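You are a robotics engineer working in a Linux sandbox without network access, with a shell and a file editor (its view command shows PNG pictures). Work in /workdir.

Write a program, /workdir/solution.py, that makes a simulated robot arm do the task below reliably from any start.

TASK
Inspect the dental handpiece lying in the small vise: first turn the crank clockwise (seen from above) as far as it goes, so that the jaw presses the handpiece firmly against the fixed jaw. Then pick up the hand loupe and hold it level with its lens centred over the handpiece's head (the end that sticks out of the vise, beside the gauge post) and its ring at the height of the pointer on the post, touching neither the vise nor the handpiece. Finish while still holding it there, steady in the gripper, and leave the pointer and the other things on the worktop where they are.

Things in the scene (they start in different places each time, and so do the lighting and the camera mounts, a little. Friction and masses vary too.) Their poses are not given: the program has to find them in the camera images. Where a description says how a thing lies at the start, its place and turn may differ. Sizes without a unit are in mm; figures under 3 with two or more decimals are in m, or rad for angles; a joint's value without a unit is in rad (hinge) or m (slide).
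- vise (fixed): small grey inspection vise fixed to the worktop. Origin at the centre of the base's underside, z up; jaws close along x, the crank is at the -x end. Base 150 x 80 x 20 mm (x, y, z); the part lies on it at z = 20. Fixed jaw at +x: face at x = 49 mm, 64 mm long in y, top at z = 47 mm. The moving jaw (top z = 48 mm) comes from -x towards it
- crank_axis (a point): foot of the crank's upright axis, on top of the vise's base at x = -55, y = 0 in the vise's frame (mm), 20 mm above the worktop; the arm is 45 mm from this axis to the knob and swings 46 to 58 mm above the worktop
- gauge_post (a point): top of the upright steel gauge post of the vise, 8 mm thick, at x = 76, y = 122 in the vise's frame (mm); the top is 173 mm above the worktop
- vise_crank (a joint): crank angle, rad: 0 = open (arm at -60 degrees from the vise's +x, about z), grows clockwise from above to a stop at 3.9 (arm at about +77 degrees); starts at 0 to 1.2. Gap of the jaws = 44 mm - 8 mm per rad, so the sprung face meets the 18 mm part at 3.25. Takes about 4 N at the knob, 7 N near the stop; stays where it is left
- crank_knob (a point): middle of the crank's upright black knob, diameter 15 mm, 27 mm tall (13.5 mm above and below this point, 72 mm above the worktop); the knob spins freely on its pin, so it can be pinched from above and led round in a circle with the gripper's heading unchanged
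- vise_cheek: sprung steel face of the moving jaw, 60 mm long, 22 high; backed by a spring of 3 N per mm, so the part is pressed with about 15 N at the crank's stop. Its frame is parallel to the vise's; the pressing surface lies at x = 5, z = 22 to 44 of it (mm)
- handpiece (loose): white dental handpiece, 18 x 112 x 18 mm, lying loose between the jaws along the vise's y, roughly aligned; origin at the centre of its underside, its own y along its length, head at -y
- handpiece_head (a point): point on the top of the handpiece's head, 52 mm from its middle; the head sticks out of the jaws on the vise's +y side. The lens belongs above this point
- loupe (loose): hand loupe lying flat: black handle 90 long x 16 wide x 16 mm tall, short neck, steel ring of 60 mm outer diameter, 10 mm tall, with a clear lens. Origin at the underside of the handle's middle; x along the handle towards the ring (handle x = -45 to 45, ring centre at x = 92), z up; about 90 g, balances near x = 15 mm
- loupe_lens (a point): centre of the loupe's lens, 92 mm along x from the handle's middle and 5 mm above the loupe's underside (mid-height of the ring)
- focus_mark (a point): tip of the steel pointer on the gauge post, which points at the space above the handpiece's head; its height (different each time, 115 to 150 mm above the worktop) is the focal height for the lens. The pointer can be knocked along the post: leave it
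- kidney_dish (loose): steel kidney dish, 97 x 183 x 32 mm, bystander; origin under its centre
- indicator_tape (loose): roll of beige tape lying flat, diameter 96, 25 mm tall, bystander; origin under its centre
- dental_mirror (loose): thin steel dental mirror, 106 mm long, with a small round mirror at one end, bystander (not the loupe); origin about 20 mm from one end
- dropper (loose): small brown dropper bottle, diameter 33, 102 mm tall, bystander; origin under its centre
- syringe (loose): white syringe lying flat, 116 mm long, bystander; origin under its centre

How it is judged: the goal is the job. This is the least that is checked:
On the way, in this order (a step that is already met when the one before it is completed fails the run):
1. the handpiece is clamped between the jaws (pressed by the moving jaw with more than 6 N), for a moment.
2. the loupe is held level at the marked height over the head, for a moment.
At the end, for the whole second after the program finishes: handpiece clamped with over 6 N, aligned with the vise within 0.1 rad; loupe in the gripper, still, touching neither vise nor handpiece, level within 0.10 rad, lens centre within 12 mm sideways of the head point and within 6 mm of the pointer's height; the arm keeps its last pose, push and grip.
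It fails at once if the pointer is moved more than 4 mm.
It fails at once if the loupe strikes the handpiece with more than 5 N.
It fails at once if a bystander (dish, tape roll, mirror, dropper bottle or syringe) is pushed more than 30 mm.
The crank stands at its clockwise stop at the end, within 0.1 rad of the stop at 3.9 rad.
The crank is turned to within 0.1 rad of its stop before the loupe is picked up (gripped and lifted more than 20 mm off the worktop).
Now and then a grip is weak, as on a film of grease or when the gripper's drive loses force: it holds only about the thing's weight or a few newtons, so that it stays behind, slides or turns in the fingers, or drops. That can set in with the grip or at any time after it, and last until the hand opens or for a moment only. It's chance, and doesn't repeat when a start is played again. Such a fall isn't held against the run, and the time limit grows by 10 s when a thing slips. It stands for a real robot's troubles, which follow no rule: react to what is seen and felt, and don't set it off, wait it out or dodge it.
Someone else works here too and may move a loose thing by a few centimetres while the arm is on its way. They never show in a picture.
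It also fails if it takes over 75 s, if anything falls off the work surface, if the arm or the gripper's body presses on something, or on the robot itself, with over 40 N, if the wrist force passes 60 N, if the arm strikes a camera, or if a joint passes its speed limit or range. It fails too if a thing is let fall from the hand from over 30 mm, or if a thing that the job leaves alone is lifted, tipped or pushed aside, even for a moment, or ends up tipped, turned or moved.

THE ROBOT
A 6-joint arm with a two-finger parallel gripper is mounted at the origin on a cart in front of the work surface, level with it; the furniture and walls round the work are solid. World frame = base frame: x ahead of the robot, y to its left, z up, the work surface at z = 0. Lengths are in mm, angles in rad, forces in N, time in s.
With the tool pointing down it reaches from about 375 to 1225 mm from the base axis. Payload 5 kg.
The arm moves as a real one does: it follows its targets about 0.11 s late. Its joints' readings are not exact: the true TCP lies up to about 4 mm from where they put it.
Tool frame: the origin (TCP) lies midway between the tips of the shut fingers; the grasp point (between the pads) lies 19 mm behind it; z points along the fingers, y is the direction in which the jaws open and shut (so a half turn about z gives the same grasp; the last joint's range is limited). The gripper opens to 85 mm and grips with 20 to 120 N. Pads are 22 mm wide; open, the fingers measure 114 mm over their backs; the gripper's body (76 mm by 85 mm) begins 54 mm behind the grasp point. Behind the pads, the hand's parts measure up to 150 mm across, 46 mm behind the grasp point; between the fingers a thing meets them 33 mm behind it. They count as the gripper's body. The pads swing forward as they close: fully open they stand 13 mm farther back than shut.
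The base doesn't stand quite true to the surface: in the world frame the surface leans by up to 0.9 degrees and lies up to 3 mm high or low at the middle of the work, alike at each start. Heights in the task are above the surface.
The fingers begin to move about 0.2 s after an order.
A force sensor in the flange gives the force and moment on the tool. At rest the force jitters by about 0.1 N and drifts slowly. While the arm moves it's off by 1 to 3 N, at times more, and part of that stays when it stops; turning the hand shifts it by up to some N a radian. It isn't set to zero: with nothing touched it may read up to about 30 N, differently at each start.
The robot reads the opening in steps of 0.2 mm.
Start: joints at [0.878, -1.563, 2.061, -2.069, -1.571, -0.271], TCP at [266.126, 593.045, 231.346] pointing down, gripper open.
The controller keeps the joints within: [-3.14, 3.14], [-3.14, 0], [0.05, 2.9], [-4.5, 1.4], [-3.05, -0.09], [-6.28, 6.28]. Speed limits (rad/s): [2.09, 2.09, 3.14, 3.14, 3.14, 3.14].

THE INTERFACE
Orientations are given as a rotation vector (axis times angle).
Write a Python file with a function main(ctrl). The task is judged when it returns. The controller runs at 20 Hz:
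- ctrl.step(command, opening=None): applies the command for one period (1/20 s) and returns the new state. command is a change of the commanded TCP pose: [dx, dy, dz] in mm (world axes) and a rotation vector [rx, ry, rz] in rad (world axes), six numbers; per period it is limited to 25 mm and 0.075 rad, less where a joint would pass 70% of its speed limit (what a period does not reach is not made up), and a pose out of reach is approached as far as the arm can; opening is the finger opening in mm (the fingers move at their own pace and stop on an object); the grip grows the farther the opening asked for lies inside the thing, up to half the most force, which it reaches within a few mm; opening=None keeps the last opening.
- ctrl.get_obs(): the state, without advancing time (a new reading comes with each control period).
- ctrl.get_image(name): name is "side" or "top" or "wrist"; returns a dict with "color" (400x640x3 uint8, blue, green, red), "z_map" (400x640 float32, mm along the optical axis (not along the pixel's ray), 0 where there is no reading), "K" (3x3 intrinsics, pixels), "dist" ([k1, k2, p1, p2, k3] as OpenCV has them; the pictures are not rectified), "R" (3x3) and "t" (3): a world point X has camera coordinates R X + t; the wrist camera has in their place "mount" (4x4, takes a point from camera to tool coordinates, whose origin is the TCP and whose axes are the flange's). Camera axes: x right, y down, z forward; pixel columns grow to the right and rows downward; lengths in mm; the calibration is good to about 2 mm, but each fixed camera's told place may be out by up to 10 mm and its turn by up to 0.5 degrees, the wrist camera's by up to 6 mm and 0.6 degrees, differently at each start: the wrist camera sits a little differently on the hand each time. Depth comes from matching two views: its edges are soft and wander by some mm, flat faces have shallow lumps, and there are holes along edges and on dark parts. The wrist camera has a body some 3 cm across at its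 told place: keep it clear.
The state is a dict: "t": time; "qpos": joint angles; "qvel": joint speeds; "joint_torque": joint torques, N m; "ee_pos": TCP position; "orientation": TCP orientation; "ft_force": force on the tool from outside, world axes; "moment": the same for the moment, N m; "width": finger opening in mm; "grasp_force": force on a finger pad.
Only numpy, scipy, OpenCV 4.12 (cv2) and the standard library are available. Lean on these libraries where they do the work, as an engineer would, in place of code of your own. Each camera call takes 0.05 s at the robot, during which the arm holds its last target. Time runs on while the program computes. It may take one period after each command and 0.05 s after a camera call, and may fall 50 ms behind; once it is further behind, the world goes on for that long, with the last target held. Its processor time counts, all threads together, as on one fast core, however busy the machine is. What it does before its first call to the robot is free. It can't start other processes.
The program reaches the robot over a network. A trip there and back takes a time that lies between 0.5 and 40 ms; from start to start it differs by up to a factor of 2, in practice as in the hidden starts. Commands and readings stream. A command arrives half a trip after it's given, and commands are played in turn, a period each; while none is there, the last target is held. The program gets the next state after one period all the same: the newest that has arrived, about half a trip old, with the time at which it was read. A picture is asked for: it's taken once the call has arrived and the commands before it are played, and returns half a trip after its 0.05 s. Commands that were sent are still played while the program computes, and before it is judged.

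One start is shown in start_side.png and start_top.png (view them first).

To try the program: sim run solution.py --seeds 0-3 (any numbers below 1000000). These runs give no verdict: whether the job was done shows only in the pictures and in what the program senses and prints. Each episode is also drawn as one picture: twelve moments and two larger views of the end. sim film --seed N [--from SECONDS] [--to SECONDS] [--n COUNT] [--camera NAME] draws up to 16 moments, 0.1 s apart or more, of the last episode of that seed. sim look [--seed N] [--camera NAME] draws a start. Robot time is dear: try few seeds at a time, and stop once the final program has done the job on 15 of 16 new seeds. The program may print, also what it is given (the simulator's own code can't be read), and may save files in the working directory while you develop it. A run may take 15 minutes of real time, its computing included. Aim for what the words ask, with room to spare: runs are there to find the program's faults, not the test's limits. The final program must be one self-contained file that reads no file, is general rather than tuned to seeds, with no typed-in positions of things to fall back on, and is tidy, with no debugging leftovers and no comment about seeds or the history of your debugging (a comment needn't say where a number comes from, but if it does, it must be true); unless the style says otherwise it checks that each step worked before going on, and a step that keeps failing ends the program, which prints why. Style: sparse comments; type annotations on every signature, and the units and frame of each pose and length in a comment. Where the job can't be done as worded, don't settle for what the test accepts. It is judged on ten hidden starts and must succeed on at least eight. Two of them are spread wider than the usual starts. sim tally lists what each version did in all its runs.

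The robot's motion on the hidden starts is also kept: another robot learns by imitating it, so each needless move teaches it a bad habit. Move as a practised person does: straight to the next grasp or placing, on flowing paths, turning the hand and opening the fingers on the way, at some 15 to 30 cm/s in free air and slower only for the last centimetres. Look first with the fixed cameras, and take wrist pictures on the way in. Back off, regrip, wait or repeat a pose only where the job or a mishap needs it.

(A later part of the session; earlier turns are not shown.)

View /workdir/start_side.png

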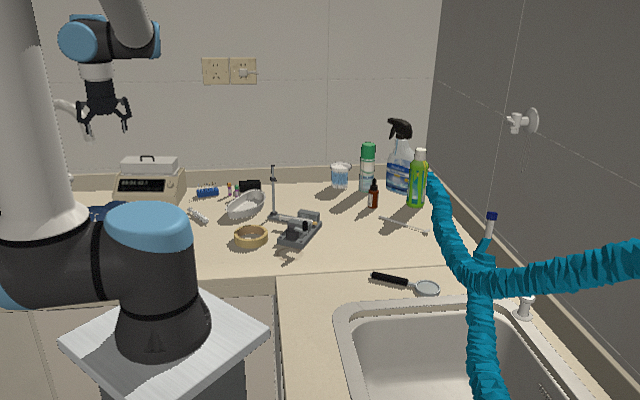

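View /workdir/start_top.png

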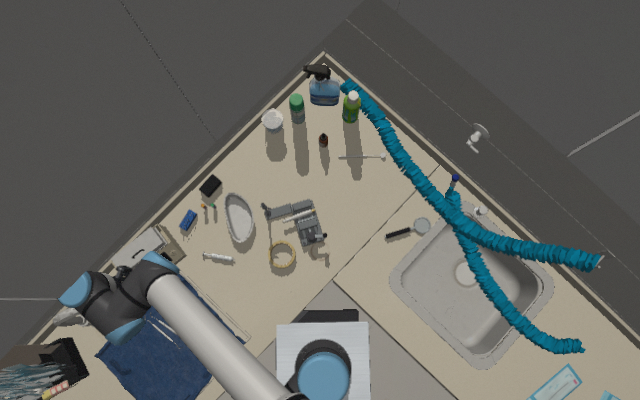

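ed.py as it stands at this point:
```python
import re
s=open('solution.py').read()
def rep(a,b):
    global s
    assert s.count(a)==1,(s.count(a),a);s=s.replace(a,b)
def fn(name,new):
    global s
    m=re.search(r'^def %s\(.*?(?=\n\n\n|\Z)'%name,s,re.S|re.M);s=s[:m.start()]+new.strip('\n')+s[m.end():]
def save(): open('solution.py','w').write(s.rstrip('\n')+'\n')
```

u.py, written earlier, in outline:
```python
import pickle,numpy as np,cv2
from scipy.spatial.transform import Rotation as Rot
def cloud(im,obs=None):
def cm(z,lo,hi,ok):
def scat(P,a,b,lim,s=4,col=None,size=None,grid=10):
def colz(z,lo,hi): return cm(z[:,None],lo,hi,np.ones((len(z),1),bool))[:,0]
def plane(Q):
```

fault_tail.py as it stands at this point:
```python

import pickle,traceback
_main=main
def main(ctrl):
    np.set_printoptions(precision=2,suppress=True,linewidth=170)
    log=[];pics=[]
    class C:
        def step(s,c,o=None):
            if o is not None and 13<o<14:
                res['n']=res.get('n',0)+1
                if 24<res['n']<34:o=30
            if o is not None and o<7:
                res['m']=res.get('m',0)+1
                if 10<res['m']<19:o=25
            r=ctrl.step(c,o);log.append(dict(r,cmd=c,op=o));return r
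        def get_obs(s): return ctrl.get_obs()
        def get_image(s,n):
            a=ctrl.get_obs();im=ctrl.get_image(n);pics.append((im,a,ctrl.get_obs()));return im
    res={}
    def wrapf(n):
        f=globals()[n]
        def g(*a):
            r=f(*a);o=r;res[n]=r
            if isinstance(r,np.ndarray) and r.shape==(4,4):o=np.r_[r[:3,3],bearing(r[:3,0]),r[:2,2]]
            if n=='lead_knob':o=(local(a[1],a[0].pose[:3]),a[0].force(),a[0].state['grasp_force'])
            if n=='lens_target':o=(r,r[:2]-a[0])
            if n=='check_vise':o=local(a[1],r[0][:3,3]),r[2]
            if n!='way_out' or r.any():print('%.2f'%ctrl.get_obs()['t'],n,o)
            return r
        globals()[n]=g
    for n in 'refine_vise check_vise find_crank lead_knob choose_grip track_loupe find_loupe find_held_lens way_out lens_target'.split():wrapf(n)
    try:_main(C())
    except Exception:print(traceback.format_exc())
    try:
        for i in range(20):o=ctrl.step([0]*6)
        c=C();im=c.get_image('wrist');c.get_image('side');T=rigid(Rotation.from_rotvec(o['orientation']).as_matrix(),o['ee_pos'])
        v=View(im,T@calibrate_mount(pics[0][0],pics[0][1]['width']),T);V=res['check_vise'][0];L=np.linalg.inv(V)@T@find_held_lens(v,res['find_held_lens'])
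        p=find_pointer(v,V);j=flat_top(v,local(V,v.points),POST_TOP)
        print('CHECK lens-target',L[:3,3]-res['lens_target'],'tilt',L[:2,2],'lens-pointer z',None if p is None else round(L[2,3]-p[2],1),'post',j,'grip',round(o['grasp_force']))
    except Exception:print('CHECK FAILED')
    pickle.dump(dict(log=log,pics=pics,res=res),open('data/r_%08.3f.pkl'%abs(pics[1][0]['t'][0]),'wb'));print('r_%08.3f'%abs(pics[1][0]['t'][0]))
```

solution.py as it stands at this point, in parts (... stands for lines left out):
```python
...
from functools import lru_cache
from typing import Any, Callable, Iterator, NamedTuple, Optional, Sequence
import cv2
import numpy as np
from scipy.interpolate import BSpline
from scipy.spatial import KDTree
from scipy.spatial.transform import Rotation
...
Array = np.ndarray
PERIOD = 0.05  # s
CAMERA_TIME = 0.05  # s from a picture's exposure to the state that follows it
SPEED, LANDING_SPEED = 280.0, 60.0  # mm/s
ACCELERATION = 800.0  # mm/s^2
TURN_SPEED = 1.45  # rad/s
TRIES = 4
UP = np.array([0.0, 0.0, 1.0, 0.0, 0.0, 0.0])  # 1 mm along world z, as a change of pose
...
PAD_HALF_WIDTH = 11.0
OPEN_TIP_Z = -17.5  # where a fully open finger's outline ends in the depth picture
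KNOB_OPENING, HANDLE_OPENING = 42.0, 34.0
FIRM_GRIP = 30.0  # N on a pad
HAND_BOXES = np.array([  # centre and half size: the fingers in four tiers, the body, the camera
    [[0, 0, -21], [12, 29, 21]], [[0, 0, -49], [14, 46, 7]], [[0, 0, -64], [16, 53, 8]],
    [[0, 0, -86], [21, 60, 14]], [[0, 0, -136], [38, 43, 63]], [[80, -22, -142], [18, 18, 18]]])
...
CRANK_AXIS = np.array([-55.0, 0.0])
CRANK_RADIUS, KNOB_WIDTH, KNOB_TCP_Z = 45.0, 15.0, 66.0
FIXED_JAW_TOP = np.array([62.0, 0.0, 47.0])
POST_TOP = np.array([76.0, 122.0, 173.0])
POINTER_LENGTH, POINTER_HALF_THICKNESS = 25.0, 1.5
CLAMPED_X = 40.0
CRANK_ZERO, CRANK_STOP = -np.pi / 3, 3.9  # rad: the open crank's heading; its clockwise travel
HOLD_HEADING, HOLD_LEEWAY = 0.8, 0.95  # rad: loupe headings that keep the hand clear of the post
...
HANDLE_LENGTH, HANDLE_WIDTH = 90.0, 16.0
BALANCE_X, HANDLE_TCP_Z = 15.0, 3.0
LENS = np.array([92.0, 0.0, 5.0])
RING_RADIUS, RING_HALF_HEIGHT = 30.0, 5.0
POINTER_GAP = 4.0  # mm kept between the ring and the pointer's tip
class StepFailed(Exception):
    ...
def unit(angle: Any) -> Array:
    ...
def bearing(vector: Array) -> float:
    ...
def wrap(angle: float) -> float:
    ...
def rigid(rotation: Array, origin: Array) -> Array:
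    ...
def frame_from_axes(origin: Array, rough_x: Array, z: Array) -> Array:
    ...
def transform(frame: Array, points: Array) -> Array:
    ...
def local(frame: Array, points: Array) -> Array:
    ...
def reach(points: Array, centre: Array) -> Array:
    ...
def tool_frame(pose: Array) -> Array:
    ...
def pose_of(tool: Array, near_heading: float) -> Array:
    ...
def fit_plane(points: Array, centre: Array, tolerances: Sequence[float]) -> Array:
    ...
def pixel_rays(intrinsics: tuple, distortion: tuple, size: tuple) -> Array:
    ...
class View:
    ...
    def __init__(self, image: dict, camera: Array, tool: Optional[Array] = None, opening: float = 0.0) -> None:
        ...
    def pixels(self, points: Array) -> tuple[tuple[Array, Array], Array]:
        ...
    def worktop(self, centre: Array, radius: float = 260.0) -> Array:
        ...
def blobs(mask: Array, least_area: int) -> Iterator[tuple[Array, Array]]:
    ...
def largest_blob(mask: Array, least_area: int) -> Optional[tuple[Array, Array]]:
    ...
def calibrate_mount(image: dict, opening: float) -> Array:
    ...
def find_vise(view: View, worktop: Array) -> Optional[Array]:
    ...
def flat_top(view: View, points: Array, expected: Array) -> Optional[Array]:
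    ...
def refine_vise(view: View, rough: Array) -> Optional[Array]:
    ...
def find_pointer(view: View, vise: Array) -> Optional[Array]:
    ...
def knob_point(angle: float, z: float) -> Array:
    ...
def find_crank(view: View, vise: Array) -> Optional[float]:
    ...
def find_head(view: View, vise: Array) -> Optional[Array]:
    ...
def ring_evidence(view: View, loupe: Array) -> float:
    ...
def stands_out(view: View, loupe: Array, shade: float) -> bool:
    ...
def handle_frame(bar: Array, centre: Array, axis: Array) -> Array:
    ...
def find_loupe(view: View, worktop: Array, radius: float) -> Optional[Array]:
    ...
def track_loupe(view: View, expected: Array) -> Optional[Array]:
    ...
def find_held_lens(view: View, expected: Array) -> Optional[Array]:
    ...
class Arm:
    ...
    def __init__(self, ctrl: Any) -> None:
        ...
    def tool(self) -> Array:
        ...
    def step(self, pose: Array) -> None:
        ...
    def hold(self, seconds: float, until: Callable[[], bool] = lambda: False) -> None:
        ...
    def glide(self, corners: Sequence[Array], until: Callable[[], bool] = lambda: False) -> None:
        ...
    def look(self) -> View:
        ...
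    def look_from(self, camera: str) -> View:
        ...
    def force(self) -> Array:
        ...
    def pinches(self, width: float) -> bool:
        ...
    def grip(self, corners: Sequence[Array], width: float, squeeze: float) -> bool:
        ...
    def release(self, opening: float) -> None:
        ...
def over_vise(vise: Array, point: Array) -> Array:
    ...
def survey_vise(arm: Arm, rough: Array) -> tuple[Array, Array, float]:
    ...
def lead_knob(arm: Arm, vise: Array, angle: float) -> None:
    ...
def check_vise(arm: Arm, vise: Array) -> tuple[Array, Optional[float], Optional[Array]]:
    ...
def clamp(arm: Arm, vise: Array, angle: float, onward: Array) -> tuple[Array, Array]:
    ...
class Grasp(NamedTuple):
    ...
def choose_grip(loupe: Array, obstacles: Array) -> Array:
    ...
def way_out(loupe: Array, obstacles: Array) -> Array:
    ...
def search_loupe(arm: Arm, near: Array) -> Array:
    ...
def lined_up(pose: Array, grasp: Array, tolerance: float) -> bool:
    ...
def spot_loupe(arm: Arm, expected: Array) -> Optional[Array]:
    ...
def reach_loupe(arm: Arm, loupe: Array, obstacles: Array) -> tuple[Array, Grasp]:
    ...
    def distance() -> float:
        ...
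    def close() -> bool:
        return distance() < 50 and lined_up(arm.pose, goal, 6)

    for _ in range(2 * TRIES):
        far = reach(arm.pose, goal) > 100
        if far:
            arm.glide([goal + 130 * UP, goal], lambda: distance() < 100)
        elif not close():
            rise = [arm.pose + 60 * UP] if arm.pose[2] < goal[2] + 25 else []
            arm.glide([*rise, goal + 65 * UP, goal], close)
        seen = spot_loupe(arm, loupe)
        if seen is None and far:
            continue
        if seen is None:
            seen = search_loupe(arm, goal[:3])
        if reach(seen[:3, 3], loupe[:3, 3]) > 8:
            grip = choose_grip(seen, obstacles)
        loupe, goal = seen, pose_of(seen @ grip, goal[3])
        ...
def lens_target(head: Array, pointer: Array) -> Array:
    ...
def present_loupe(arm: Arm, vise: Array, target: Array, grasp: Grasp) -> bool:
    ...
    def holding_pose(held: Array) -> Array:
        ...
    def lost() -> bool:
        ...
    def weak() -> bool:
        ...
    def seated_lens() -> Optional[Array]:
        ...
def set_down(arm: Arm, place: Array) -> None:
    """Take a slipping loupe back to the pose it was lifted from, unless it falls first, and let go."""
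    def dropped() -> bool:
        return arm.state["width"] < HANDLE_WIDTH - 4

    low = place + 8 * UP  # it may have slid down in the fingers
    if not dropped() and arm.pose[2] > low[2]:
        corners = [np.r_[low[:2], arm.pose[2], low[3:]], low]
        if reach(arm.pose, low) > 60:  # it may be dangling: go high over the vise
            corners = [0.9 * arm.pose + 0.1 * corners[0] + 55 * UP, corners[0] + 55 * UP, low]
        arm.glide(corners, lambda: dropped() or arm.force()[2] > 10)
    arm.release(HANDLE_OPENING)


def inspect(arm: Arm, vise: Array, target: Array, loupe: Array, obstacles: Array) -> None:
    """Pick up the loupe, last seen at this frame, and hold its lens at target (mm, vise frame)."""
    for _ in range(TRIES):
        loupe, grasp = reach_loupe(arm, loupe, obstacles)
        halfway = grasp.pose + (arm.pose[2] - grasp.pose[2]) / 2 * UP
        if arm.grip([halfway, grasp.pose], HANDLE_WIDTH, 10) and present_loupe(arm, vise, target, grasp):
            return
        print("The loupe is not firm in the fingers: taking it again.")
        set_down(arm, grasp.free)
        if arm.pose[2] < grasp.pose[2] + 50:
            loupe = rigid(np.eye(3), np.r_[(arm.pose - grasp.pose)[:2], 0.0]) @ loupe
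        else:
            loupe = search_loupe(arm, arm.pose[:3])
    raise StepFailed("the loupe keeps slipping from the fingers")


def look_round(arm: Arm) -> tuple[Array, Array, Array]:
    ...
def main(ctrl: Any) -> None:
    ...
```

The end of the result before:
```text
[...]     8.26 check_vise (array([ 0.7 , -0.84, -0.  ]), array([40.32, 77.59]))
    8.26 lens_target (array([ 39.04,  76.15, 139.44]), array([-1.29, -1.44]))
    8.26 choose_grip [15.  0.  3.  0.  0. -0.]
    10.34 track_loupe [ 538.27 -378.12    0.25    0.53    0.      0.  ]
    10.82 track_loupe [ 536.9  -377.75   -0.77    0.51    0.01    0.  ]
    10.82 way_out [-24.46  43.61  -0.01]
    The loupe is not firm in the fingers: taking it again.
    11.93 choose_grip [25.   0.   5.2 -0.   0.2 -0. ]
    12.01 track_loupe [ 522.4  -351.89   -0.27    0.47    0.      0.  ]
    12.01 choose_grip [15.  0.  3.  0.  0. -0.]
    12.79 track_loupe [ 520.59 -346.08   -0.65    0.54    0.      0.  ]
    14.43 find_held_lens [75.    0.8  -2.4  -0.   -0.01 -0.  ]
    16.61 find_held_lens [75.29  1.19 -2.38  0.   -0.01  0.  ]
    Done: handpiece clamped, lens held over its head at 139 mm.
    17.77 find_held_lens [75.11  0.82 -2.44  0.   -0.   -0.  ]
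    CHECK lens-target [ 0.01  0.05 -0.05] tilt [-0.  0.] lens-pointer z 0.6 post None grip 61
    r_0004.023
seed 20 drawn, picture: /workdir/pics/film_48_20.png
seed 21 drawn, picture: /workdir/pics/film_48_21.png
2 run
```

```bash
cd /workdir; p=$(sim film --seed 20 --from 11.0 --to 12.37 --n 14 --camera wrist | grep -o '/workdir[^ ]*png'); cp $p a.png
```

View /workdir/a.png

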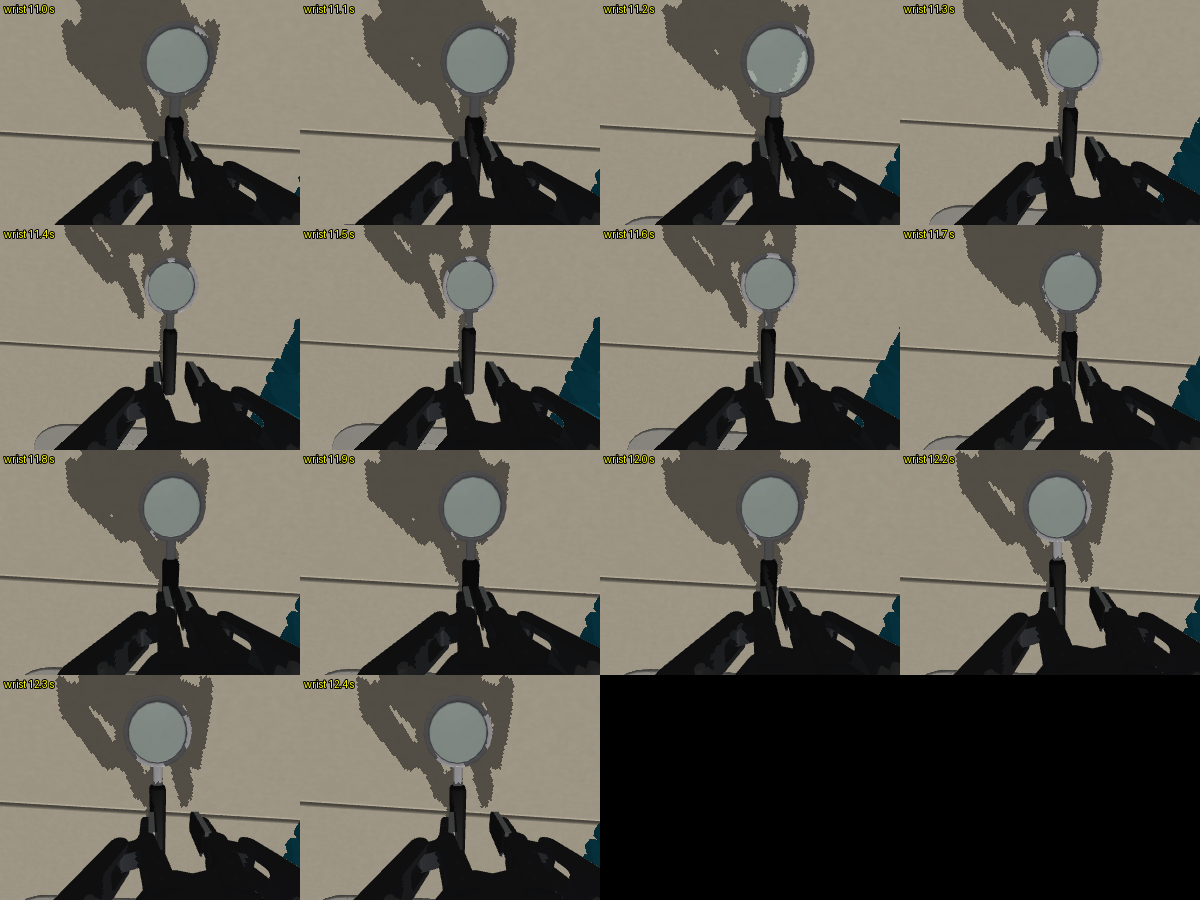

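```bash
cd /workdir; python3 - <<'E'
from ed import *
rep('''        halfway = grasp.pose + (arm.pose[2] - grasp.pose[2]) / 2 * UP
        if arm.grip([halfway, grasp.pose], HANDLE''','''        height = max(arm.pose[2] - grasp.pose[2], 0)
        descent = [grasp.pose + min(height, above) * UP for above in (30, 18, 0)]  # in line above the handle's top
        if arm.grip(descent, HANDLE''')
rep('''        return arm.state["width"] < HANDLE_WIDTH - 4
''','''        return arm.state["width"] < HANDLE_WIDTH - 4 or arm.state["grasp_force"] < 0.2
''')
rep('''    arm.release(HANDLE_OPENING)
''','''    arm.release(HANDLE_OPENING)
    arm.hold(0.1)
''')
save()
E
cat solution.py fault_tail.py > fault.py; sim run fault.py --seeds 20 | tail -n +12
sed -i "s/if 10<res\['m'\]<19:o=25/if 30<res['m']<33:o=25/; s/24<res\['n'\]<34/14<res['n']<24/" fault_tail.py; cat solution.py fault_tail.py > fault.py; sim run fault.py --seeds 22-24 | grep -vE "vise|lens_t|choose"
```

```text
    7.88 find_crank 3.898852273757731
    7.88 check_vise (array([ 0.68, -0.58,  0.  ]), array([40.27, 67.38]))
    7.88 lens_target (array([ 40.27,  67.38, 130.6 ]), array([0., 0.]))
    7.88 choose_grip [15.  0.  3.  0.  0. -0.]
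    9.57 track_loupe [ 512.18 -276.07    1.84    0.85    0.01   -0.  ]
    9.57 choose_grip [15.  0.  3.  0.  0. -0.]
    10.00 track_loupe [ 512.18 -276.07    1.05    0.85    0.01    0.  ]
    The loupe is not firm in the fingers: taking it again.
    12.28 find_loupe [ 513.81 -274.13    1.52    0.89    0.02    0.  ]
    12.28 choose_grip [15.  0.  3.  0.  0. -0.]
    13.11 track_loupe [ 514.58 -274.76    3.87    0.89    0.01    0.  ]
    14.59 find_held_lens [77.62  1.17  0.84 -0.   -0.01 -0.  ]
    16.37 find_held_lens [77.82  1.44  0.91  0.   -0.01  0.  ]
    Done: handpiece clamped, lens held over its head at 131 mm.
    17.53 find_held_lens [77.5   1.02  0.84 -0.   -0.01  0.  ]
    CHECK lens-target [-0.26  0.01 -0.08] tilt [ 0. -0.] lens-pointer z None post None grip 60
    r_0006.029
seed 20 drawn, picture: /workdir/pics/film_49_20.png
1 run
seed 22: ran (22.45 s, 0.22 s of it while the program computed)
  peaks (forces smoothed over 0.04 s; joint_speed as a share of its limit): {'wrist_N': 27.78, 'joint_speed': 0.46}
  printed:
    0.31 find_loupe [ 627.07 -282.01    0.38   -1.93    0.01   -0.01]
    3.14 find_crank 0.06168772644959297
    4.99 lead_knob (array([-63.46, -43.8 ,  66.02]), array([0.74, 0.2 , 0.2 ]), 0.0)
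    5.38 find_crank 0.6810215515203901
    The crank stands at 0.68 rad, short of its stop: taking the knob again.
    8.62 lead_knob (array([-42.38,  45.13,  66.  ]), array([-19.54,   3.95,  18.72]), 20.011954077053815)
    9.31 find_crank 3.9171627337045773
    10.84 track_loupe [ 630.72 -281.11    1.25   -1.88    0.01    0.  ]
    11.32 track_loupe [ 630.72 -281.11    0.68   -1.88    0.01    0.  ]
    11.32 way_out [-31.93  62.29   0.22]
    13.21 find_held_lens [87.49  0.35 40.03 -0.    0.4   0.01]
    The loupe is not firm in the fingers: taking it again.
    14.44 find_loupe [ 578.83 -208.97    3.11   -1.49    0.01    0.  ]
    15.32 track_loupe [ 578.83 -208.97    1.97   -1.49    0.01    0.  ]
    The loupe is not firm in the fingers: taking it again.
    17.11 track_loupe [ 577.76 -208.05    1.39   -1.48    0.01    0.  ]
    18.38 find_held_lens [77.25  1.1  -1.52 -0.   -0.01 -0.  ]
    19.92 find_held_lens [77.2   0.8  -1.56 -0.   -0.   -0.  ]
    Done: handpiece clamped, lens held over its head at 135 mm.
    21.08 find_held_lens [77.3   0.93 -1.5  -0.   -0.    0.01]
    CHECK lens-target [-0.    0.19 -0.13] tilt [ 0.01 -0.01] lens-pointer z -0.0 post [ 76.82 121.26] grip 60
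    r_0007.038
seed 23: ran (18.27 s, 0.3 s of it while the program computed)
  peaks (forces smoothed over 0.04 s; joint_speed as a share of its limit): {'wrist_N': 29.02, 'joint_speed': 0.27}; upsets: ['loupe was moved 27 mm at 3.4 s']
  printed:
    0.33 find_loupe [ 466.02 -216.2     0.15   -1.01    0.     -0.01]
    2.85 find_crank 0.8627042071845181
    6.35 lead_knob (array([-41.81,  43.83,  65.98]), array([-14.82,  14.07,  20.18]), 19.15152456477017)
    7.03 find_crank 3.8978985934472155
    8.27 track_loupe [ 486.9  -199.68   -0.16   -1.04    0.02   -0.  ]
    8.69 track_loupe [ 487.6  -196.94    0.81   -1.04    0.02   -0.  ]
    10.07 find_held_lens [77.87  0.99 -1.82 -0.   -0.   -0.  ]
    The loupe is not firm in the fingers: taking it again.
    11.80 find_loupe [467.08 -14.18   2.62  -1.2    0.01  -0.  ]
    12.53 track_loupe None
    12.58 find_loupe [468.75 -14.     0.24  -1.21   0.01  -0.01]
    13.07 track_loupe None
    13.07 find_loupe [468.8  -13.76   0.35  -1.18   0.01  -0.01]
    14.49 find_held_lens [76.28  1.69 -9.54 -0.   -0.01 -0.  ]
    15.72 find_held_lens [76.13  1.77 -9.43  0.   -0.01  0.  ]
    Done: handpiece clamped, lens held over its head at 132 mm.
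    16.88 find_held_lens [76.39  1.66 -9.5   0.   -0.01 -0.  ]
    CHECK lens-target [ 0.05 -0.   -0.14] tilt [ 0. -0.] lens-pointer z -0.2 post [ 74.15 121.83] grip 59
    r_0026.071
seed 24: ran (20.37 s, 0.17 s of it while the program computed)
  peaks (forces smoothed over 0.04 s; joint_speed as a share of its limit): {'wrist_N': 25.63, 'joint_speed': 0.59}; upsets: ['loupe was moved 35 mm at 7.6 s']
  printed:
    0.32 find_loupe [ 658.33 -234.3    -9.69    2.62    0.01   -0.01]
    2.30 find_crank 0.8937056035062023
    5.75 lead_knob (array([-41.89,  43.18,  65.99]), array([-18.08,   6.75,  15.78]), 18.051333704497665)
    6.43 find_crank 3.894788284216861
    8.32 track_loupe [ 635.55 -268.67    0.32    2.59    0.01   -0.  ]
    8.80 track_loupe [ 634.9  -265.92   -0.21    2.6     0.01    0.  ]
    8.80 way_out [-11.95  16.04   0.1 ]
    The loupe is not firm in the fingers: taking it again.
    10.28 track_loupe [ 626.26 -249.95    0.38    2.6     0.01    0.  ]
    11.42 find_held_lens [76.62  0.16 -1.63 -0.   -0.01 -0.  ]
    The loupe is not firm in the fingers: taking it again.
    12.50 find_loupe [ 618.64 -176.34    0.64    2.66    0.01   -0.  ]
    13.33 track_loupe [ 620.41 -177.27    0.94    2.66    0.01    0.  ]
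    The loupe is not firm in the fingers: taking it again.
    15.12 track_loupe [ 618.64 -176.34    0.81    2.66    0.01    0.  ]
    16.35 find_held_lens [75.58  0.07 -1.66 -0.    0.    0.  ]
    17.88 find_held_lens [75.52  0.21 -1.61  0.   -0.01  0.  ]
    Done: handpiece clamped, lens held over its head at 145 mm.
    19.05 find_held_lens [75.56  0.23 -1.6   0.   -0.01  0.  ]
    CHECK lens-target [ 0.1   0.02 -0.12] tilt [ 0.   -0.01] lens-pointer z 0.3 post None grip 60
    r_0034.917
seed 22 drawn, picture: /workdir/pics/film_52_22.png
seed 23 drawn, picture: /workdir/pics/film_52_23.png
seed 24 drawn, picture: /workdir/pics/film_52_24.png
3 run
```

```bash
cd /workdir; cat > ev.py <<'E'
from u import *
import sys
for k in sys.argv[1:]:
    d=pickle.load(open(f'data/{k}.pkl','rb'));last=None;print(k)
    for o in d['log']:
        key=(o['op'],round(o['grasp_force']/12))
        if key!=last:print('%.2f z%.0f op%s w%.1f g%.0f'%(o['t'],o['ee_pos'][2],o['op'],o['width'],o['grasp_force']),end=' | ')
        last=key
    print()
E
python3 ev.py r_0007.038 r_0026.071 r_0034.917
```

View /workdir/pics/film_52_23.png

```text
r_0007.038
0.36 z231 op42.0 w85.5 g0 | 4.04 z87 op13.7 w42.0 g0 | 4.44 z69 op13.7 w14.2 g16 | 4.49 z69 op13.7 w14.0 g18 | 4.54 z69 op13.7 w14.0 g18 | 4.74 z69 op30 w14.0 g18 | 4.94 z69 op30 w15.5 g0 | 5.04 z69 op42.0 w29.1 g0 | 6.03 z87 op30 w42.0 g0 | 6.17 z73 op13.7 w42.0 g0 | 6.47 z69 op13.7 w14.9 g11 | 6.53 z69 op13.7 w14.2 g19 | 6.78 z69 op13.7 w14.0 g18 | 6.92 z70 op13.7 w14.0 g18 | 8.68 z69 op42.0 w14.0 g20 | 8.88 z70 op42.0 w15.5 g0 | 9.36 z100 op34.0 w42.0 g0 | 11.62 z24 op6.0 w34.0 g0 | 11.97 z8 op6.0 w14.0 g60 | 13.12 z96 op25 w14.0 g60 | 13.31 z117 op6.0 w14.0 g60 | 13.36 z119 op6.0 w20.0 g0 | 13.46 z125 op34.0 w25.1 g0 | 15.68 z22 op6.0 w34.0 g0 | 16.02 z5 op6.0 w14.2 g61 | 16.27 z11 op6.0 w15.3 g24 | 16.68 z17 op34.0 w15.3 g20 | 16.88 z13 op34.0 w16.9 g0 | 17.36 z13 op6.0 w34.0 g0 | 17.71 z5 op6.0 w14.2 g61 | 
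r_0026.071
0.38 z231 op42.0 w85.5 g0 | 3.85 z82 op13.7 w42.0 g0 | 4.25 z69 op13.7 w14.0 g16 | 4.55 z69 op30 w14.0 g16 | 4.75 z69 op30 w16.4 g3 | 5.00 z69 op13.7 w30.0 g3 | 5.30 z69 op13.7 w14.4 g10 | 5.35 z69 op13.7 w14.0 g18 | 6.40 z69 op42.0 w14.0 g19 | 6.60 z69 op42.0 w16.4 g0 | 7.08 z100 op34.0 w42.0 g0 | 9.04 z19 op6.0 w34.0 g0 | 9.39 z4 op6.0 w14.2 g60 | 10.62 z131 op25 w14.2 g59 | 10.72 z132 op6.0 w14.2 g59 | 10.82 z132 op6.0 w16.7 g0 | 10.93 z133 op34.0 w22.4 g0 | 13.47 z16 op6.0 w34.0 g0 | 13.82 z3 op6.0 w14.4 g60 | 
r_0034.917
0.37 z231 op42.0 w85.5 g0 | 3.25 z83 op13.7 w42.0 g0 | 3.65 z69 op13.7 w14.2 g15 | 3.95 z69 op30 w14.0 g17 | 4.15 z69 op30 w15.5 g3 | 4.40 z69 op13.7 w30.0 g3 | 4.75 z70 op13.7 w14.0 g17 | 5.75 z69 op13.7 w14.0 g18 | 5.80 z69 op42.0 w14.0 g18 | 5.85 z69 op42.0 w14.0 g18 | 6.00 z70 op42.0 w15.5 g0 | 6.48 z100 op34.0 w42.0 g0 | 9.20 z15 op6.0 w34.0 g0 | 9.55 z3 op6.0 w14.2 g61 | 9.80 z4 op6.0 w15.5 g20 | 9.85 z6 op34.0 w15.8 g8 | 10.05 z9 op34.0 w17.1 g0 | 10.38 z10 op6.0 w34.0 g0 | 10.73 z4 op6.0 w14.2 g61 | 11.23 z56 op25 w14.2 g60 | 11.33 z80 op6.0 w14.2 g60 | 11.47 z105 op6.0 w20.2 g0 | 11.52 z108 op34.0 w24.9 g0 | 13.68 z19 op6.0 w34.0 g0 | 14.03 z4 op6.0 w14.2 g61 | 14.28 z10 op6.0 w15.1 g29 | 14.68 z15 op34.0 w15.3 g26 | 14.88 z12 op34.0 w16.7 g0 | 15.32 z12 op6.0 w34.0 g0 | 15.67 z4 op6.0 w14.2 g62 |
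```

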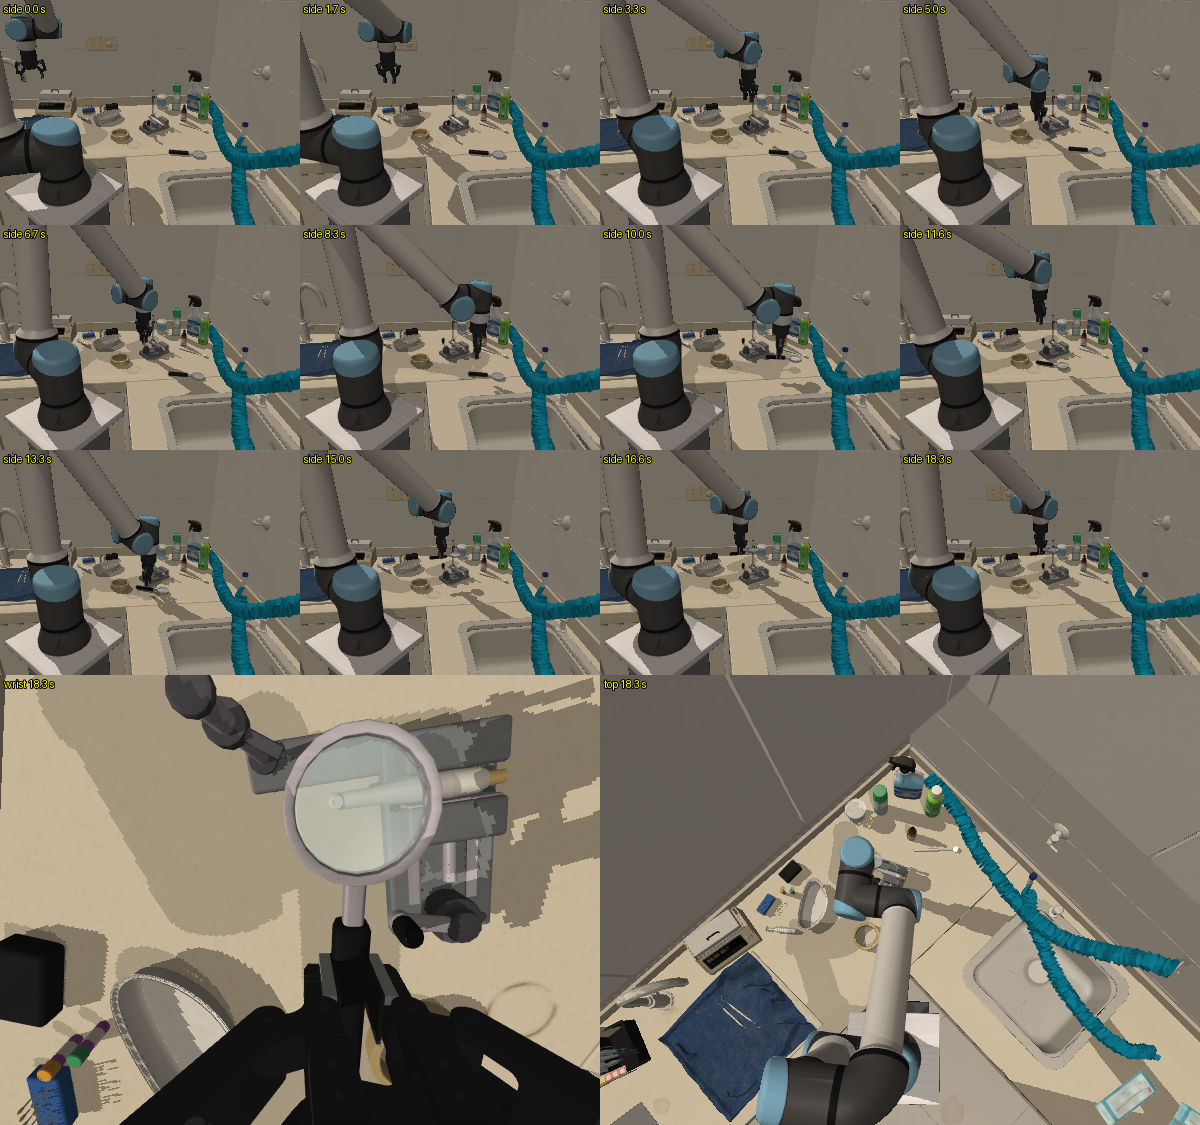

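```bash
cd /workdir; python3 - <<'E'
from ed import *
rep("TRIES = 4","TRIES = 6")
rep('''            seen = search_loupe(arm, goal[:3])
        if reach''','''            seen = search_loupe(arm, goal[:3])
        elif not far and seen[2, 3] > loupe[2, 3] - 5:  # a view taken while sinking may put the worktop too low
            seen[2, 3] = max(seen[2, 3], loupe[2, 3] - 0.5)
        if reach''')
save()
E
sed -n '1,/the arm$/p' solution.py; awk 'length>120' solution.py
```

```text
"""Clamp the handpiece with the vise's crank, then hold the loupe over its head.

Lengths are in mm, angles in rad, forces in N and times in s.
A "pose" is the TCP's [x, y, z, heading, pitch, roll] in the world frame: heading is that of the
tool's x axis (the camera's side), and pitch = roll = 0 points the fingers straight down.
A "frame" is a 4x4 matrix that takes a thing's own coordinates to world coordinates.
"""
from functools import lru_cache
from typing import Any, Callable, Iterator, NamedTuple, Optional, Sequence

import cv2
import numpy as np
from scipy.interpolate import BSpline
from scipy.spatial import KDTree
from scipy.spatial.transform import Rotation

cv2.setNumThreads(1)
Array = np.ndarray

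PERIOD = 0.05  # s
CAMERA_TIME = 0.05  # s from a picture's exposure to the state that follows it
SPEED, LANDING_SPEED = 280.0, 60.0  # mm/s
ACCELERATION = 800.0  # mm/s^2
TURN_SPEED = 1.45  # rad/s
TRIES = 6
UP = np.array([0.0, 0.0, 1.0, 0.0, 0.0, 0.0])  # 1 mm along world z, as a change of pose

# Gripper: mm, tool frame.
PAD_HALF_WIDTH = 11.0
OPEN_TIP_Z = -17.5  # where a fully open finger's outline ends in the depth picture
KNOB_OPENING, HANDLE_OPENING = 42.0, 34.0
FIRM_GRIP = 30.0  # N on a pad
HAND_BOXES = np.array([  # centre and half size: the fingers in four tiers, the body, the camera
    [[0, 0, -21], [12, 29, 21]], [[0, 0, -49], [14, 46, 7]], [[0, 0, -64], [16, 53, 8]],
    [[0, 0, -86], [21, 60, 14]], [[0, 0, -136], [38, 43, 63]], [[80, -22, -142], [18, 18, 18]]])

# Vise: mm, vise frame.
CRANK_AXIS = np.array([-55.0, 0.0])
CRANK_RADIUS, KNOB_WIDTH, KNOB_TCP_Z = 45.0, 15.0, 66.0
FIXED_JAW_TOP = np.array([62.0, 0.0, 47.0])
POST_TOP = np.array([76.0, 122.0, 173.0])
POINTER_LENGTH, POINTER_HALF_THICKNESS = 25.0, 1.5
CLAMPED_X = 40.0
CRANK_ZERO, CRANK_STOP = -np.pi / 3, 3.9  # rad: the open crank's heading; its clockwise travel
HOLD_HEADING, HOLD_LEEWAY = 0.8, 0.95  # rad: loupe headings that keep the hand clear of the post

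# Loupe: mm, loupe frame.
HANDLE_LENGTH, HANDLE_WIDTH = 90.0, 16.0
BALANCE_X, HANDLE_TCP_Z = 15.0, 3.0
LENS = np.array([92.0, 0.0, 5.0])
RING_RADIUS, RING_HALF_HEIGHT = 30.0, 5.0
POINTER_GAP = 4.0  # mm kept between the ring and the pointer's tip


class StepFailed(Exception):
    """A step of the job cannot be completed."""


# ---------------------------------------------------------------- geometry

def unit(angle: Any) -> Array:
    """Unit vector(s) in the plane at the given angle(s), rad."""
    return np.stack([np.cos(angle), np.sin(angle)], -1)


def bearing(vector: Array) -> float:
    """Angle of a vector about z, rad."""
    return float(np.arctan2(vector[1], vector[0]))


def wrap(angle: float) -> float:
    return (angle + np.pi) % (2 * np.pi) - np.pi


def rigid(rotation: Array, origin: Array) -> Array:
    frame = np.eye(4)
    frame[:3, :3], frame[:3, 3] = rotation, origin
    return frame


def frame_from_axes(origin: Array, rough_x: Array, z: Array) -> Array:
    y = np.cross(z, rough_x)
    axes = np.column_stack([np.cross(y, z), y, z])
    return rigid(axes / np.linalg.norm(axes, axis=0), origin)


def transform(frame: Array, points: Array) -> Array:
    """Apply a 4x4 matrix to points (..., 3), mm."""
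    return cv2.transform(points.reshape(1, -1, 3), frame[:3]).reshape(points.shape)


def local(frame: Array, points: Array) -> Array:
    """World points (..., 3) in the frame's own coordinates, mm."""
    return transform(np.linalg.inv(frame), points)


def reach(points: Array, centre: Array) -> Array:
    """Distance in x and y of points (..., 3) from a centre in the same frame, mm."""
    return np.sqrt((points[..., 0] - float(centre[0])) ** 2 + (points[..., 1] - float(centre[1])) ** 2)


def tool_frame(pose: Array) -> Array:
    return rigid(Rotation.from_euler("ZYX", pose[3:] + [0, 0, np.pi]).as_matrix(), pose[:3])


def pose_of(tool: Array, near_heading: float) -> Array:
    """The pose of a tool frame, with its heading within half a turn of near_heading (rad, world)."""
    heading, pitch, roll = Rotation.from_matrix(tool[:3, :3]).as_euler("ZYX")
    return np.r_[tool[:3, 3], near_heading + wrap(heading - near_heading), pitch, wrap(roll - np.pi)]


def fit_plane(points: Array, centre: Array, tolerances: Sequence[float]) -> Array:
    """Frame on the main, roughly level plane of the points, at centre's x and y (mm, the points' frame)."""
    design = np.c_[points[:, :2] - centre[:2], np.ones(len(points))]
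    plane = np.array([0.0, 0.0, np.median(points[:, 2])])
    for tolerance in tolerances:
        near = np.abs(points[:, 2] - (design * plane).sum(1)) < tolerance
        plane = np.linalg.lstsq(design[near], points[near, 2], rcond=None)[0]
    return frame_from_axes(np.r_[centre[:2], plane[2]], np.array([1.0, 0.0, 0.0]), np.r_[-plane[:2], 1.0])


# ---------------------------------------------------------------- pictures

@lru_cache
def pixel_rays(intrinsics: tuple, distortion: tuple, size: tuple) -> Array:
    """Each pixel's ray at unit depth, camera frame."""
    pixels = np.indices(size[::-1], np.float32).T.reshape(-1, 1, 2)
    rays = cv2.undistortPoints(pixels, np.reshape(intrinsics, (3, 3)), np.array(distortion))
    return np.dstack([rays.reshape(*size, 2), np.ones(size, np.float32)])


class View:
    """A picture as points (mm, world frame). camera and tool are frames; opening is in mm."""

    def __init__(self, image: dict, camera: Array, tool: Optional[Array] = None, opening: float = 0.0) -> None:
        self.image, self.camera, self.tool = image, camera, tool
        self.colour = cv2.GaussianBlur(image["color"], (3, 3), 0.6)
        blue, green, red = cv2.split(self.colour)
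        self.brightness = cv2.max(blue, cv2.max(green, red))
        self.grey = self.brightness - cv2.min(blue, cv2.min(green, red)) < self.brightness // 4 + 14
        depth = image["z_map"]
        self.measured = depth > 0
        for size in (3, 7, 21):  # holes take the nearest depth round them
            nearest = cv2.erode(np.where(depth > 0, depth, np.inf), np.ones((size, size), np.uint8))
            depth = np.where((depth == 0) & (nearest < 1e5), nearest, depth)
        rays = pixel_rays(tuple(image["K"].flat), tuple(image["dist"]), depth.shape)
        self.points = transform(camera, rays * cv2.merge([depth] * 3))
        self.scene = depth > 0
        if tool is not None:
            near = local(tool, self.points)
            gap = cv2.inRange(near, (-20.0, 6 - opening / 2, -25.0), (20.0, opening / 2 - 6, 3.0))
            hand = cv2.inRange(near, (-45, -85, -200), (40, 85, 3)) & ~gap
            self.scene &= cv2.dilate(hand, np.ones((7, 7), np.uint8)) == 0
        self.solid = self.scene & self.measured

    def pixels(self, points: Array) -> tuple[tuple[Array, Array], Array]:
        """Image indices of points (..., 3; mm, world), and whether the scene shows there."""
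        seen = local(self.camera, points).reshape(-1, 3)
        uv = cv2.projectPoints(seen, np.zeros(3), np.zeros(3), self.image["K"], self.image["dist"])[0]
        uv = np.rint(uv.reshape(*points.shape[:-1], 2))
        inside = np.clip(uv, 0, np.array(self.scene.shape[::-1]) - 1).astype(int)
        index = inside[..., 1], inside[..., 0]
        return index, (inside == uv).all(-1) & self.scene[index]

    def worktop(self, centre: Array, radius: float = 260.0) -> Array:
        """Frame on the worktop at centre (mm, world), fitted within radius (mm) of it."""
        points = self.points[::7, ::7][self.solid[::7, ::7]]
        points = points[(reach(points, centre) < radius) & (np.abs(points[:, 2]) < 30)]
        if len(points) < 50:
            raise StepFailed("the worktop is not in view")
        return fit_plane(points, centre, (15, 8, 4, 3))


def blobs(mask: Array, least_area: int) -> Iterator[tuple[Array, Array]]:
    """Image indices of each connected patch of at least least_area pixels."""
    count, labels, stats, _ = cv2.connectedComponentsWithStats(mask.astype(np.uint8))
    for label in range(1, count):
        left, top, width, height, area = stats[label]
        if area >= least_area:
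            rows, columns = np.nonzero(labels[top:top + height, left:left + width] == label)
            yield rows + top, columns + left


def largest_blob(mask: Array, least_area: int) -> Optional[tuple[Array, Array]]:
    return max(blobs(mask, least_area), key=lambda index: len(index[0]), default=None)


def calibrate_mount(image: dict, opening: float) -> Array:
    """Camera-to-tool matrix, shifted to put the fully open +y finger where it is (opening in mm)."""
    mount = image["mount"]
    view = View(image, mount)
    near = (cv2.inRange(view.points, (-25, 25, -60), (25, 65, 5)) > 0) & view.measured
    x, y, _ = view.points[near & (np.abs(view.points[..., 2] + 32) < 10)].T
    inner = np.median(y[(x < np.percentile(x, 90) - 5) & (y < np.percentile(y, 10) + 2)])
    front = np.median(x[np.abs(y - inner - 3.5) < 2])
    # The tip is where the outline ends, on the plane of the finger's front face.
    rays = view.points[near] - mount[:3, 3]
    on_face = mount[:3, 3] + rays * (front - mount[0, 3]) / rays[:, :1]
    tip = np.sort(on_face[np.abs(on_face[:, 1] - inner - 3.5) < 2.5, 2])[-4]
    error = np.array([front - PAD_HALF_WIDTH, inner - opening / 2, tip - OPEN_TIP_Z])
    return rigid(mount[:3, :3], mount[:3, 3] - np.clip(error, -7, 7))


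# ---------------------------------------------------------------- finding the vise

def find_vise(view: View, worktop: Array) -> Optional[Array]:
    """Rough frame of the vise, from matching its relief in an overhead view."""
    cell, half, model_half = 6.0, 90, 20  # mm per cell; cells from the middle to the edge
    x, y, z = local(worktop, view.points[view.solid]).T
    column, row = np.rint(x / cell).astype(int) + half, np.rint(y / cell).astype(int) + half
    inside = (np.minimum(column, row) >= 0) & (np.maximum(column, row) <= 2 * half)
    relief = np.zeros((2 * half + 1, 2 * half + 1), np.float32)
    relief[row[inside], column[inside]] = np.clip(z[inside], -30, 90)

    boxes = [(-75, 75, -40, 40, 20), (49, 75, -32, 32, 47), (-20, 10, -30, 30, 48),
             (27, 43, -35, 75, 35), (-70, -40, -15, 15, 56)]  # x range, y range, top: mm, vise frame
    grid = (np.indices((2 * model_half + 1,) * 2).T - model_half) * cell
    matches = []
    for heading in np.linspace(-np.pi, np.pi, 48, endpoint=False):
        u, v = grid @ unit(heading), grid @ unit(heading + np.pi / 2)
        model = np.zeros(u.shape, np.float32)
        for x0, x1, y0, y1, top in boxes:
            model[(u > x0) & (u < x1) & (v > y0) & (v < y1)] = top
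        mask = ((np.abs(u) < 92) & (v > -60) & (v < 75)).astype(np.float32)
        cost, _, corner, _ = cv2.minMaxLoc(cv2.matchTemplate(relief, model, cv2.TM_SQDIFF, mask=mask))
        matches.append((np.sqrt(cost / mask.sum()), corner, heading))
    misfit, corner, heading = min(matches)
    if misfit > 16:
        return None
    origin = transform(worktop, np.r_[(np.array(corner) + model_half - half) * cell, 0.0])
    return frame_from_axes(origin, np.r_[unit(heading), 0.0], worktop[:3, 2])


def flat_top(view: View, points: Array, expected: Array) -> Optional[Array]:
    """Centre (x, y) of the level face nearest the expected point; all in mm, in the frame of points."""
    faces = blobs(view.scene & (np.abs(points[..., 2] - expected[2]) < 3), 40)
    centres = [np.array(cv2.minAreaRect(points[face][:, :2].copy())[0]) for face in faces]
    centres = [centre for centre in centres if reach(centre, expected) < 45]
    return min(centres, key=lambda centre: reach(centre, expected), default=None)


def refine_vise(view: View, rough: Array) -> Optional[Array]:
    """Frame of the vise, from the tops of its fixed jaw and its post in a wrist view."""
    worktop = view.worktop(rough[:3, 3])
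    rough = frame_from_axes(worktop[:3, 3], rough[:3, 0], worktop[:3, 2])
    points = local(rough, view.points)
    jaw, post = flat_top(view, points, FIXED_JAW_TOP), flat_top(view, points, POST_TOP)
    if jaw is None or post is None or abs(reach(post, jaw) - reach(POST_TOP, FIXED_JAW_TOP)) > 3:
        return None
    turn = Rotation.from_euler("z", bearing(post - jaw) - bearing(POST_TOP - FIXED_JAW_TOP))
    origin = (jaw + post - turn.apply(FIXED_JAW_TOP + POST_TOP)[:2]) / 2
    return rough @ rigid(turn.as_matrix(), np.r_[origin, 0.0])


def find_pointer(view: View, vise: Array) -> Optional[Array]:
    """Tip of the pointer: mm, vise frame."""
    points = local(vise, view.points)
    radius, z = reach(points, POST_TOP), points[..., 2]
    points = points[view.solid & (radius > 10) & (radius < 21) & (z > 108) & (z < 158)]
    points = points[(points[:, :2] < POST_TOP[:2]).all(1)]
    if len(points) < 12:
        return None
    company = np.abs(points[:, 2, None] - points[:, 2]) < 1.5
    top = points[company[company.sum(1).argmax()]]
    if len(top) < 10:
        return None
    tip = POST_TOP[:2] + POINTER_LENGTH * unit(bearing(top.mean(0) - POST_TOP))
    return np.r_[tip, np.median(top[:, 2]) - POINTER_HALF_THICKNESS]


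def knob_point(angle: float, z: float) -> Array:
    """Point on the knob's axis at a crank angle (rad) and a height z: mm, vise frame."""
    return np.r_[CRANK_AXIS + CRANK_RADIUS * unit(CRANK_ZERO - angle), z]


def find_crank(view: View, vise: Array) -> Optional[float]:
    """Crank angle, rad, from the knob: the only part of the crank that stands this high."""
    points = local(vise, view.points)
    on_circle = np.abs(reach(points, CRANK_AXIS) - CRANK_RADIUS) < 12
    knob = largest_blob(view.scene & on_circle & (np.abs(points[..., 2] - 78) < 11), 100)
    if knob is None:
        return None
    centre = np.percentile(points[knob][:, :2], [2, 98], axis=0).mean(0)
    return wrap(CRANK_ZERO - bearing(centre - CRANK_AXIS) - CRANK_STOP / 2) + CRANK_STOP / 2


def find_head(view: View, vise: Array) -> Optional[Array]:
    """Head point (x, y: mm, vise frame) of a handpiece that lies squarely against the fixed jaw."""
    points = local(vise, view.points)
    overhang = view.scene & (cv2.inRange(points, (20, 36, 27), (58, 112, 44)) > 0)
    patch = largest_blob(overhang, 60)
    if patch is None:
        return None
    x, y, _ = points[patch].T
    end = np.percentile(y, 99.5)
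    middle = np.percentile(x[y > end - 12], [3, 97]).mean()
    _, end_shown = view.pixels(transform(vise, np.array([middle, end + 3, 35.0])))
    return np.array([middle, end - 4.0]) if end_shown and abs(middle - CLAMPED_X) < 5 else None


# ---------------------------------------------------------------- finding the loupe

def ring_evidence(view: View, loupe: Array) -> float:
    """From -1 (bare surface) to 1 (an edge all round) where this loupe frame puts the ring."""
    spokes = unit(np.linspace(-2.7, 2.7, 28))[:, None] * (RING_RADIUS + np.linspace(-8, 8, 9))[:, None]
    index, shown = view.pixels(transform(loupe, LENS + np.dstack([spokes, np.zeros(spokes.shape[:2])])))
    heights = local(loupe, view.points[index])[..., 2]
    uncovered = (shown & (heights < 22)).all(1)
    colours = view.colour[index].astype(float)
    edge = (np.ptp(colours, axis=1) / (colours.max(1) + 1)).max(1) > 0.15
    if view.tool is not None:  # from close by, the lens also shows in depth
        edge &= np.abs(heights[:, 0] - 9) < 6
    return float(np.mean(uncovered * np.where(edge, 1.0, -1.0)))


def stands_out(view: View, loupe: Array, shade: float) -> bool:
    """Whether the ground on both sides of this loupe frame's handle is low and lighter than shade."""
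    flanks = np.array([[[x, y, 6.0] for x in np.linspace(-30, 40, 12)] for y in (-17, 17)])
    index, shown = view.pixels(transform(loupe, flanks))
    clear = shown & (view.brightness[index] > 1.3 * shade) & (local(loupe, view.points[index])[..., 2] < 20)
    return bool(clear.mean(1).min() > 0.45)


def handle_frame(bar: Array, centre: Array, axis: Array) -> Array:
    """Loupe-to-worktop matrix from the handle's points, middle (x, y) and direction: mm, worktop frame."""
    along, across = ((bar[:, :2] - centre) @ np.array([axis, [-axis[1], axis[0]]]).T).T
    ridge = np.abs(across) <= np.percentile(np.abs(across), 40)
    slope, top = np.polyfit(along[ridge], bar[ridge, 2], 1)
    if top < HANDLE_WIDTH + 3:
        slope, top = 0.0, HANDLE_WIDTH
    on_top = frame_from_axes(np.r_[centre, top], np.r_[axis, slope], np.r_[-slope * axis, 1.0])
    return on_top @ rigid(np.eye(3), -HANDLE_WIDTH * UP[:3])


def find_loupe(view: View, worktop: Array, radius: float) -> Optional[Array]:
    """Frame of the loupe, a black bar with a ring at one end, within radius (mm) of worktop's origin."""
    points = local(worktop, view.points)
    z = points[..., 2]
    highest = 28 if view.tool is None else 110  # mm; a loupe the hand has dropped may lie on something
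    region = view.scene & (reach(points, np.zeros(2)) < radius) & (z > -15) & (z < highest)
    white = np.percentile(view.brightness[::4, ::4][region[::4, ::4]], 80)
    best, best_score = None, 0.0
    for share in (0.15, 0.23, 0.32, 0.42, 0.52, 0.62):
        dark = (region & view.grey & (view.brightness < share * white)).astype(np.uint8)
        for patch in blobs(cv2.morphologyEx(dark, cv2.MORPH_OPEN, np.ones((3, 3), np.uint8)), 25):
            bar = points[patch]
            centre, sides, degrees = cv2.minAreaRect(bar[:, :2].copy())
            width, length = sorted(sides)
            if not (30 < length < 106 and 7 < width < 28):
                continue
            misfit = abs(length - HANDLE_LENGTH) / 70 + abs(width - HANDLE_WIDTH) / 35
            hidden = HANDLE_LENGTH - length if length < 82 else 0.0  # mm of the butt
            for axis in unit(np.radians(degrees + 90 * (sides[1] > sides[0]) + np.array([0, 180]))):
                loupe = worktop @ handle_frame(bar, centre - axis * hidden / 2, axis)
                lies_flat = abs(local(worktop, loupe[:3, 3])[2]) < 1
                score = ring_evidence(view, loupe) - misfit + (0.5 if lies_flat else -0.2)
                if score > best_score and stands_out(view, loupe, np.median(view.brightness[patch])):
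                    best, best_score = loupe, score
    return best


def track_loupe(view: View, expected: Array) -> Optional[Array]:
    """Frame of the loupe lying flat near its expected frame, from its relief; parts of it may be hidden."""
    cell, half = 2.0, 110  # mm per cell; cells from the middle to the edge
    worktop = view.worktop(expected[:3, 3])
    expected = frame_from_axes(worktop[:3, 3], expected[:3, 0], worktop[:3, 2])
    points = local(expected, view.points)
    low = view.scene & (cv2.inRange(points, (-cell * half, -cell * half, -9.0), (cell * half, cell * half, 19.0)) > 0)
    x, y, z = points[low].T
    hidden, ground, lens, handle = range(4)
    relief = np.full((2 * half + 1, 2 * half + 1), hidden)
    relief[np.rint(x / cell).astype(int) + half, np.rint(y / cell).astype(int) + half] = np.select(
        [z < 4, z < 11.5, view.grey[low]], [ground, lens, handle], hidden)

    spokes = unit(np.linspace(-2.7, 2.7, 24))
    along = np.linspace(-42, 42, 15)
    model = [  # sample points (mm, loupe frame), and what each kind of cell scores there
        (np.array([(u, v) for u in along for v in (-5, 0, 5)]), (0, -1, -1, 1)),
        (LENS[:2] + np.r_[26 * spokes, 13 * spokes[::2], [[-36, 0], [-39, 0], [-42, 0]]], (0, -1, 1, -1)),
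        (np.r_[[(u, v) for u in along for v in (-12, 12)], LENS[:2] + 34 * spokes], (0, 0, -1, -1))]
    layers = [(samples, np.array(scores, np.int16)[relief]) for samples, scores in model]
    turns, span = np.linspace(-0.45, 0.45, 31), 36  # rad; cells searched to each side
    score = np.zeros((len(turns), 2 * span + 1, 2 * span + 1), np.int16)
    for plane, turn in zip(score, turns):
        for samples, layer in layers:
            for i, j in np.rint(samples @ unit([turn, turn + np.pi / 2]) / cell).astype(int) + half:
                plane += layer[i - span:i + span + 1, j - span:j + span + 1]
    if score.max() < 24:
        return None
    best = np.argwhere(score >= score.max() - 1)
    turn, shift = np.median(turns[best[:, 0]]), (np.median(best[:, 1:], 0) - span) * cell
    return expected @ frame_from_axes(np.r_[shift, 0.0], np.r_[unit(turn), 0.0], UP[:3])


def find_held_lens(view: View, expected: Array) -> Optional[Array]:
    """Lens-to-tool matrix of the loupe in the hand, unless it has strayed far from the expected one."""
    points = local(view.tool @ expected, view.points)
    near = view.solid & (cv2.inRange(points, (-42, -50, -22), (48, 50, 22)) > 0)
    disc = cv2.morphologyEx(near.astype(np.uint8), cv2.MORPH_CLOSE, np.ones((5, 5), np.uint8))
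    thickness = cv2.distanceTransform(disc, cv2.DIST_L2, 5)
    off_core = (thickness < 0.7 * thickness.max()).astype(np.uint8)  # drops the neck and the pointer
    points = points[near & (cv2.distanceTransform(off_core, cv2.DIST_L2, 5) < 0.7 * thickness.max())]
    if len(points) < 3000:
        return None
    face = fit_plane(points[::5], points.mean(0), (30, 6, 4, 2.5, 2))
    points = local(face, points)
    points = points[np.abs(points[:, 2]) < 4]
    centre, radius = cv2.minEnclosingCircle(points[:, :2].copy())
    if abs(radius - RING_RADIUS) > 3 or np.linalg.norm(face[:2, 2]) > 0.15:
        return None
    rim = np.median(points[np.abs(reach(points, np.array(centre)) - RING_RADIUS + 2.5) < 1, 2])
    return expected @ face @ rigid(np.eye(3), np.r_[centre, rim - RING_HALF_HEIGHT])


# ---------------------------------------------------------------- the arm
```

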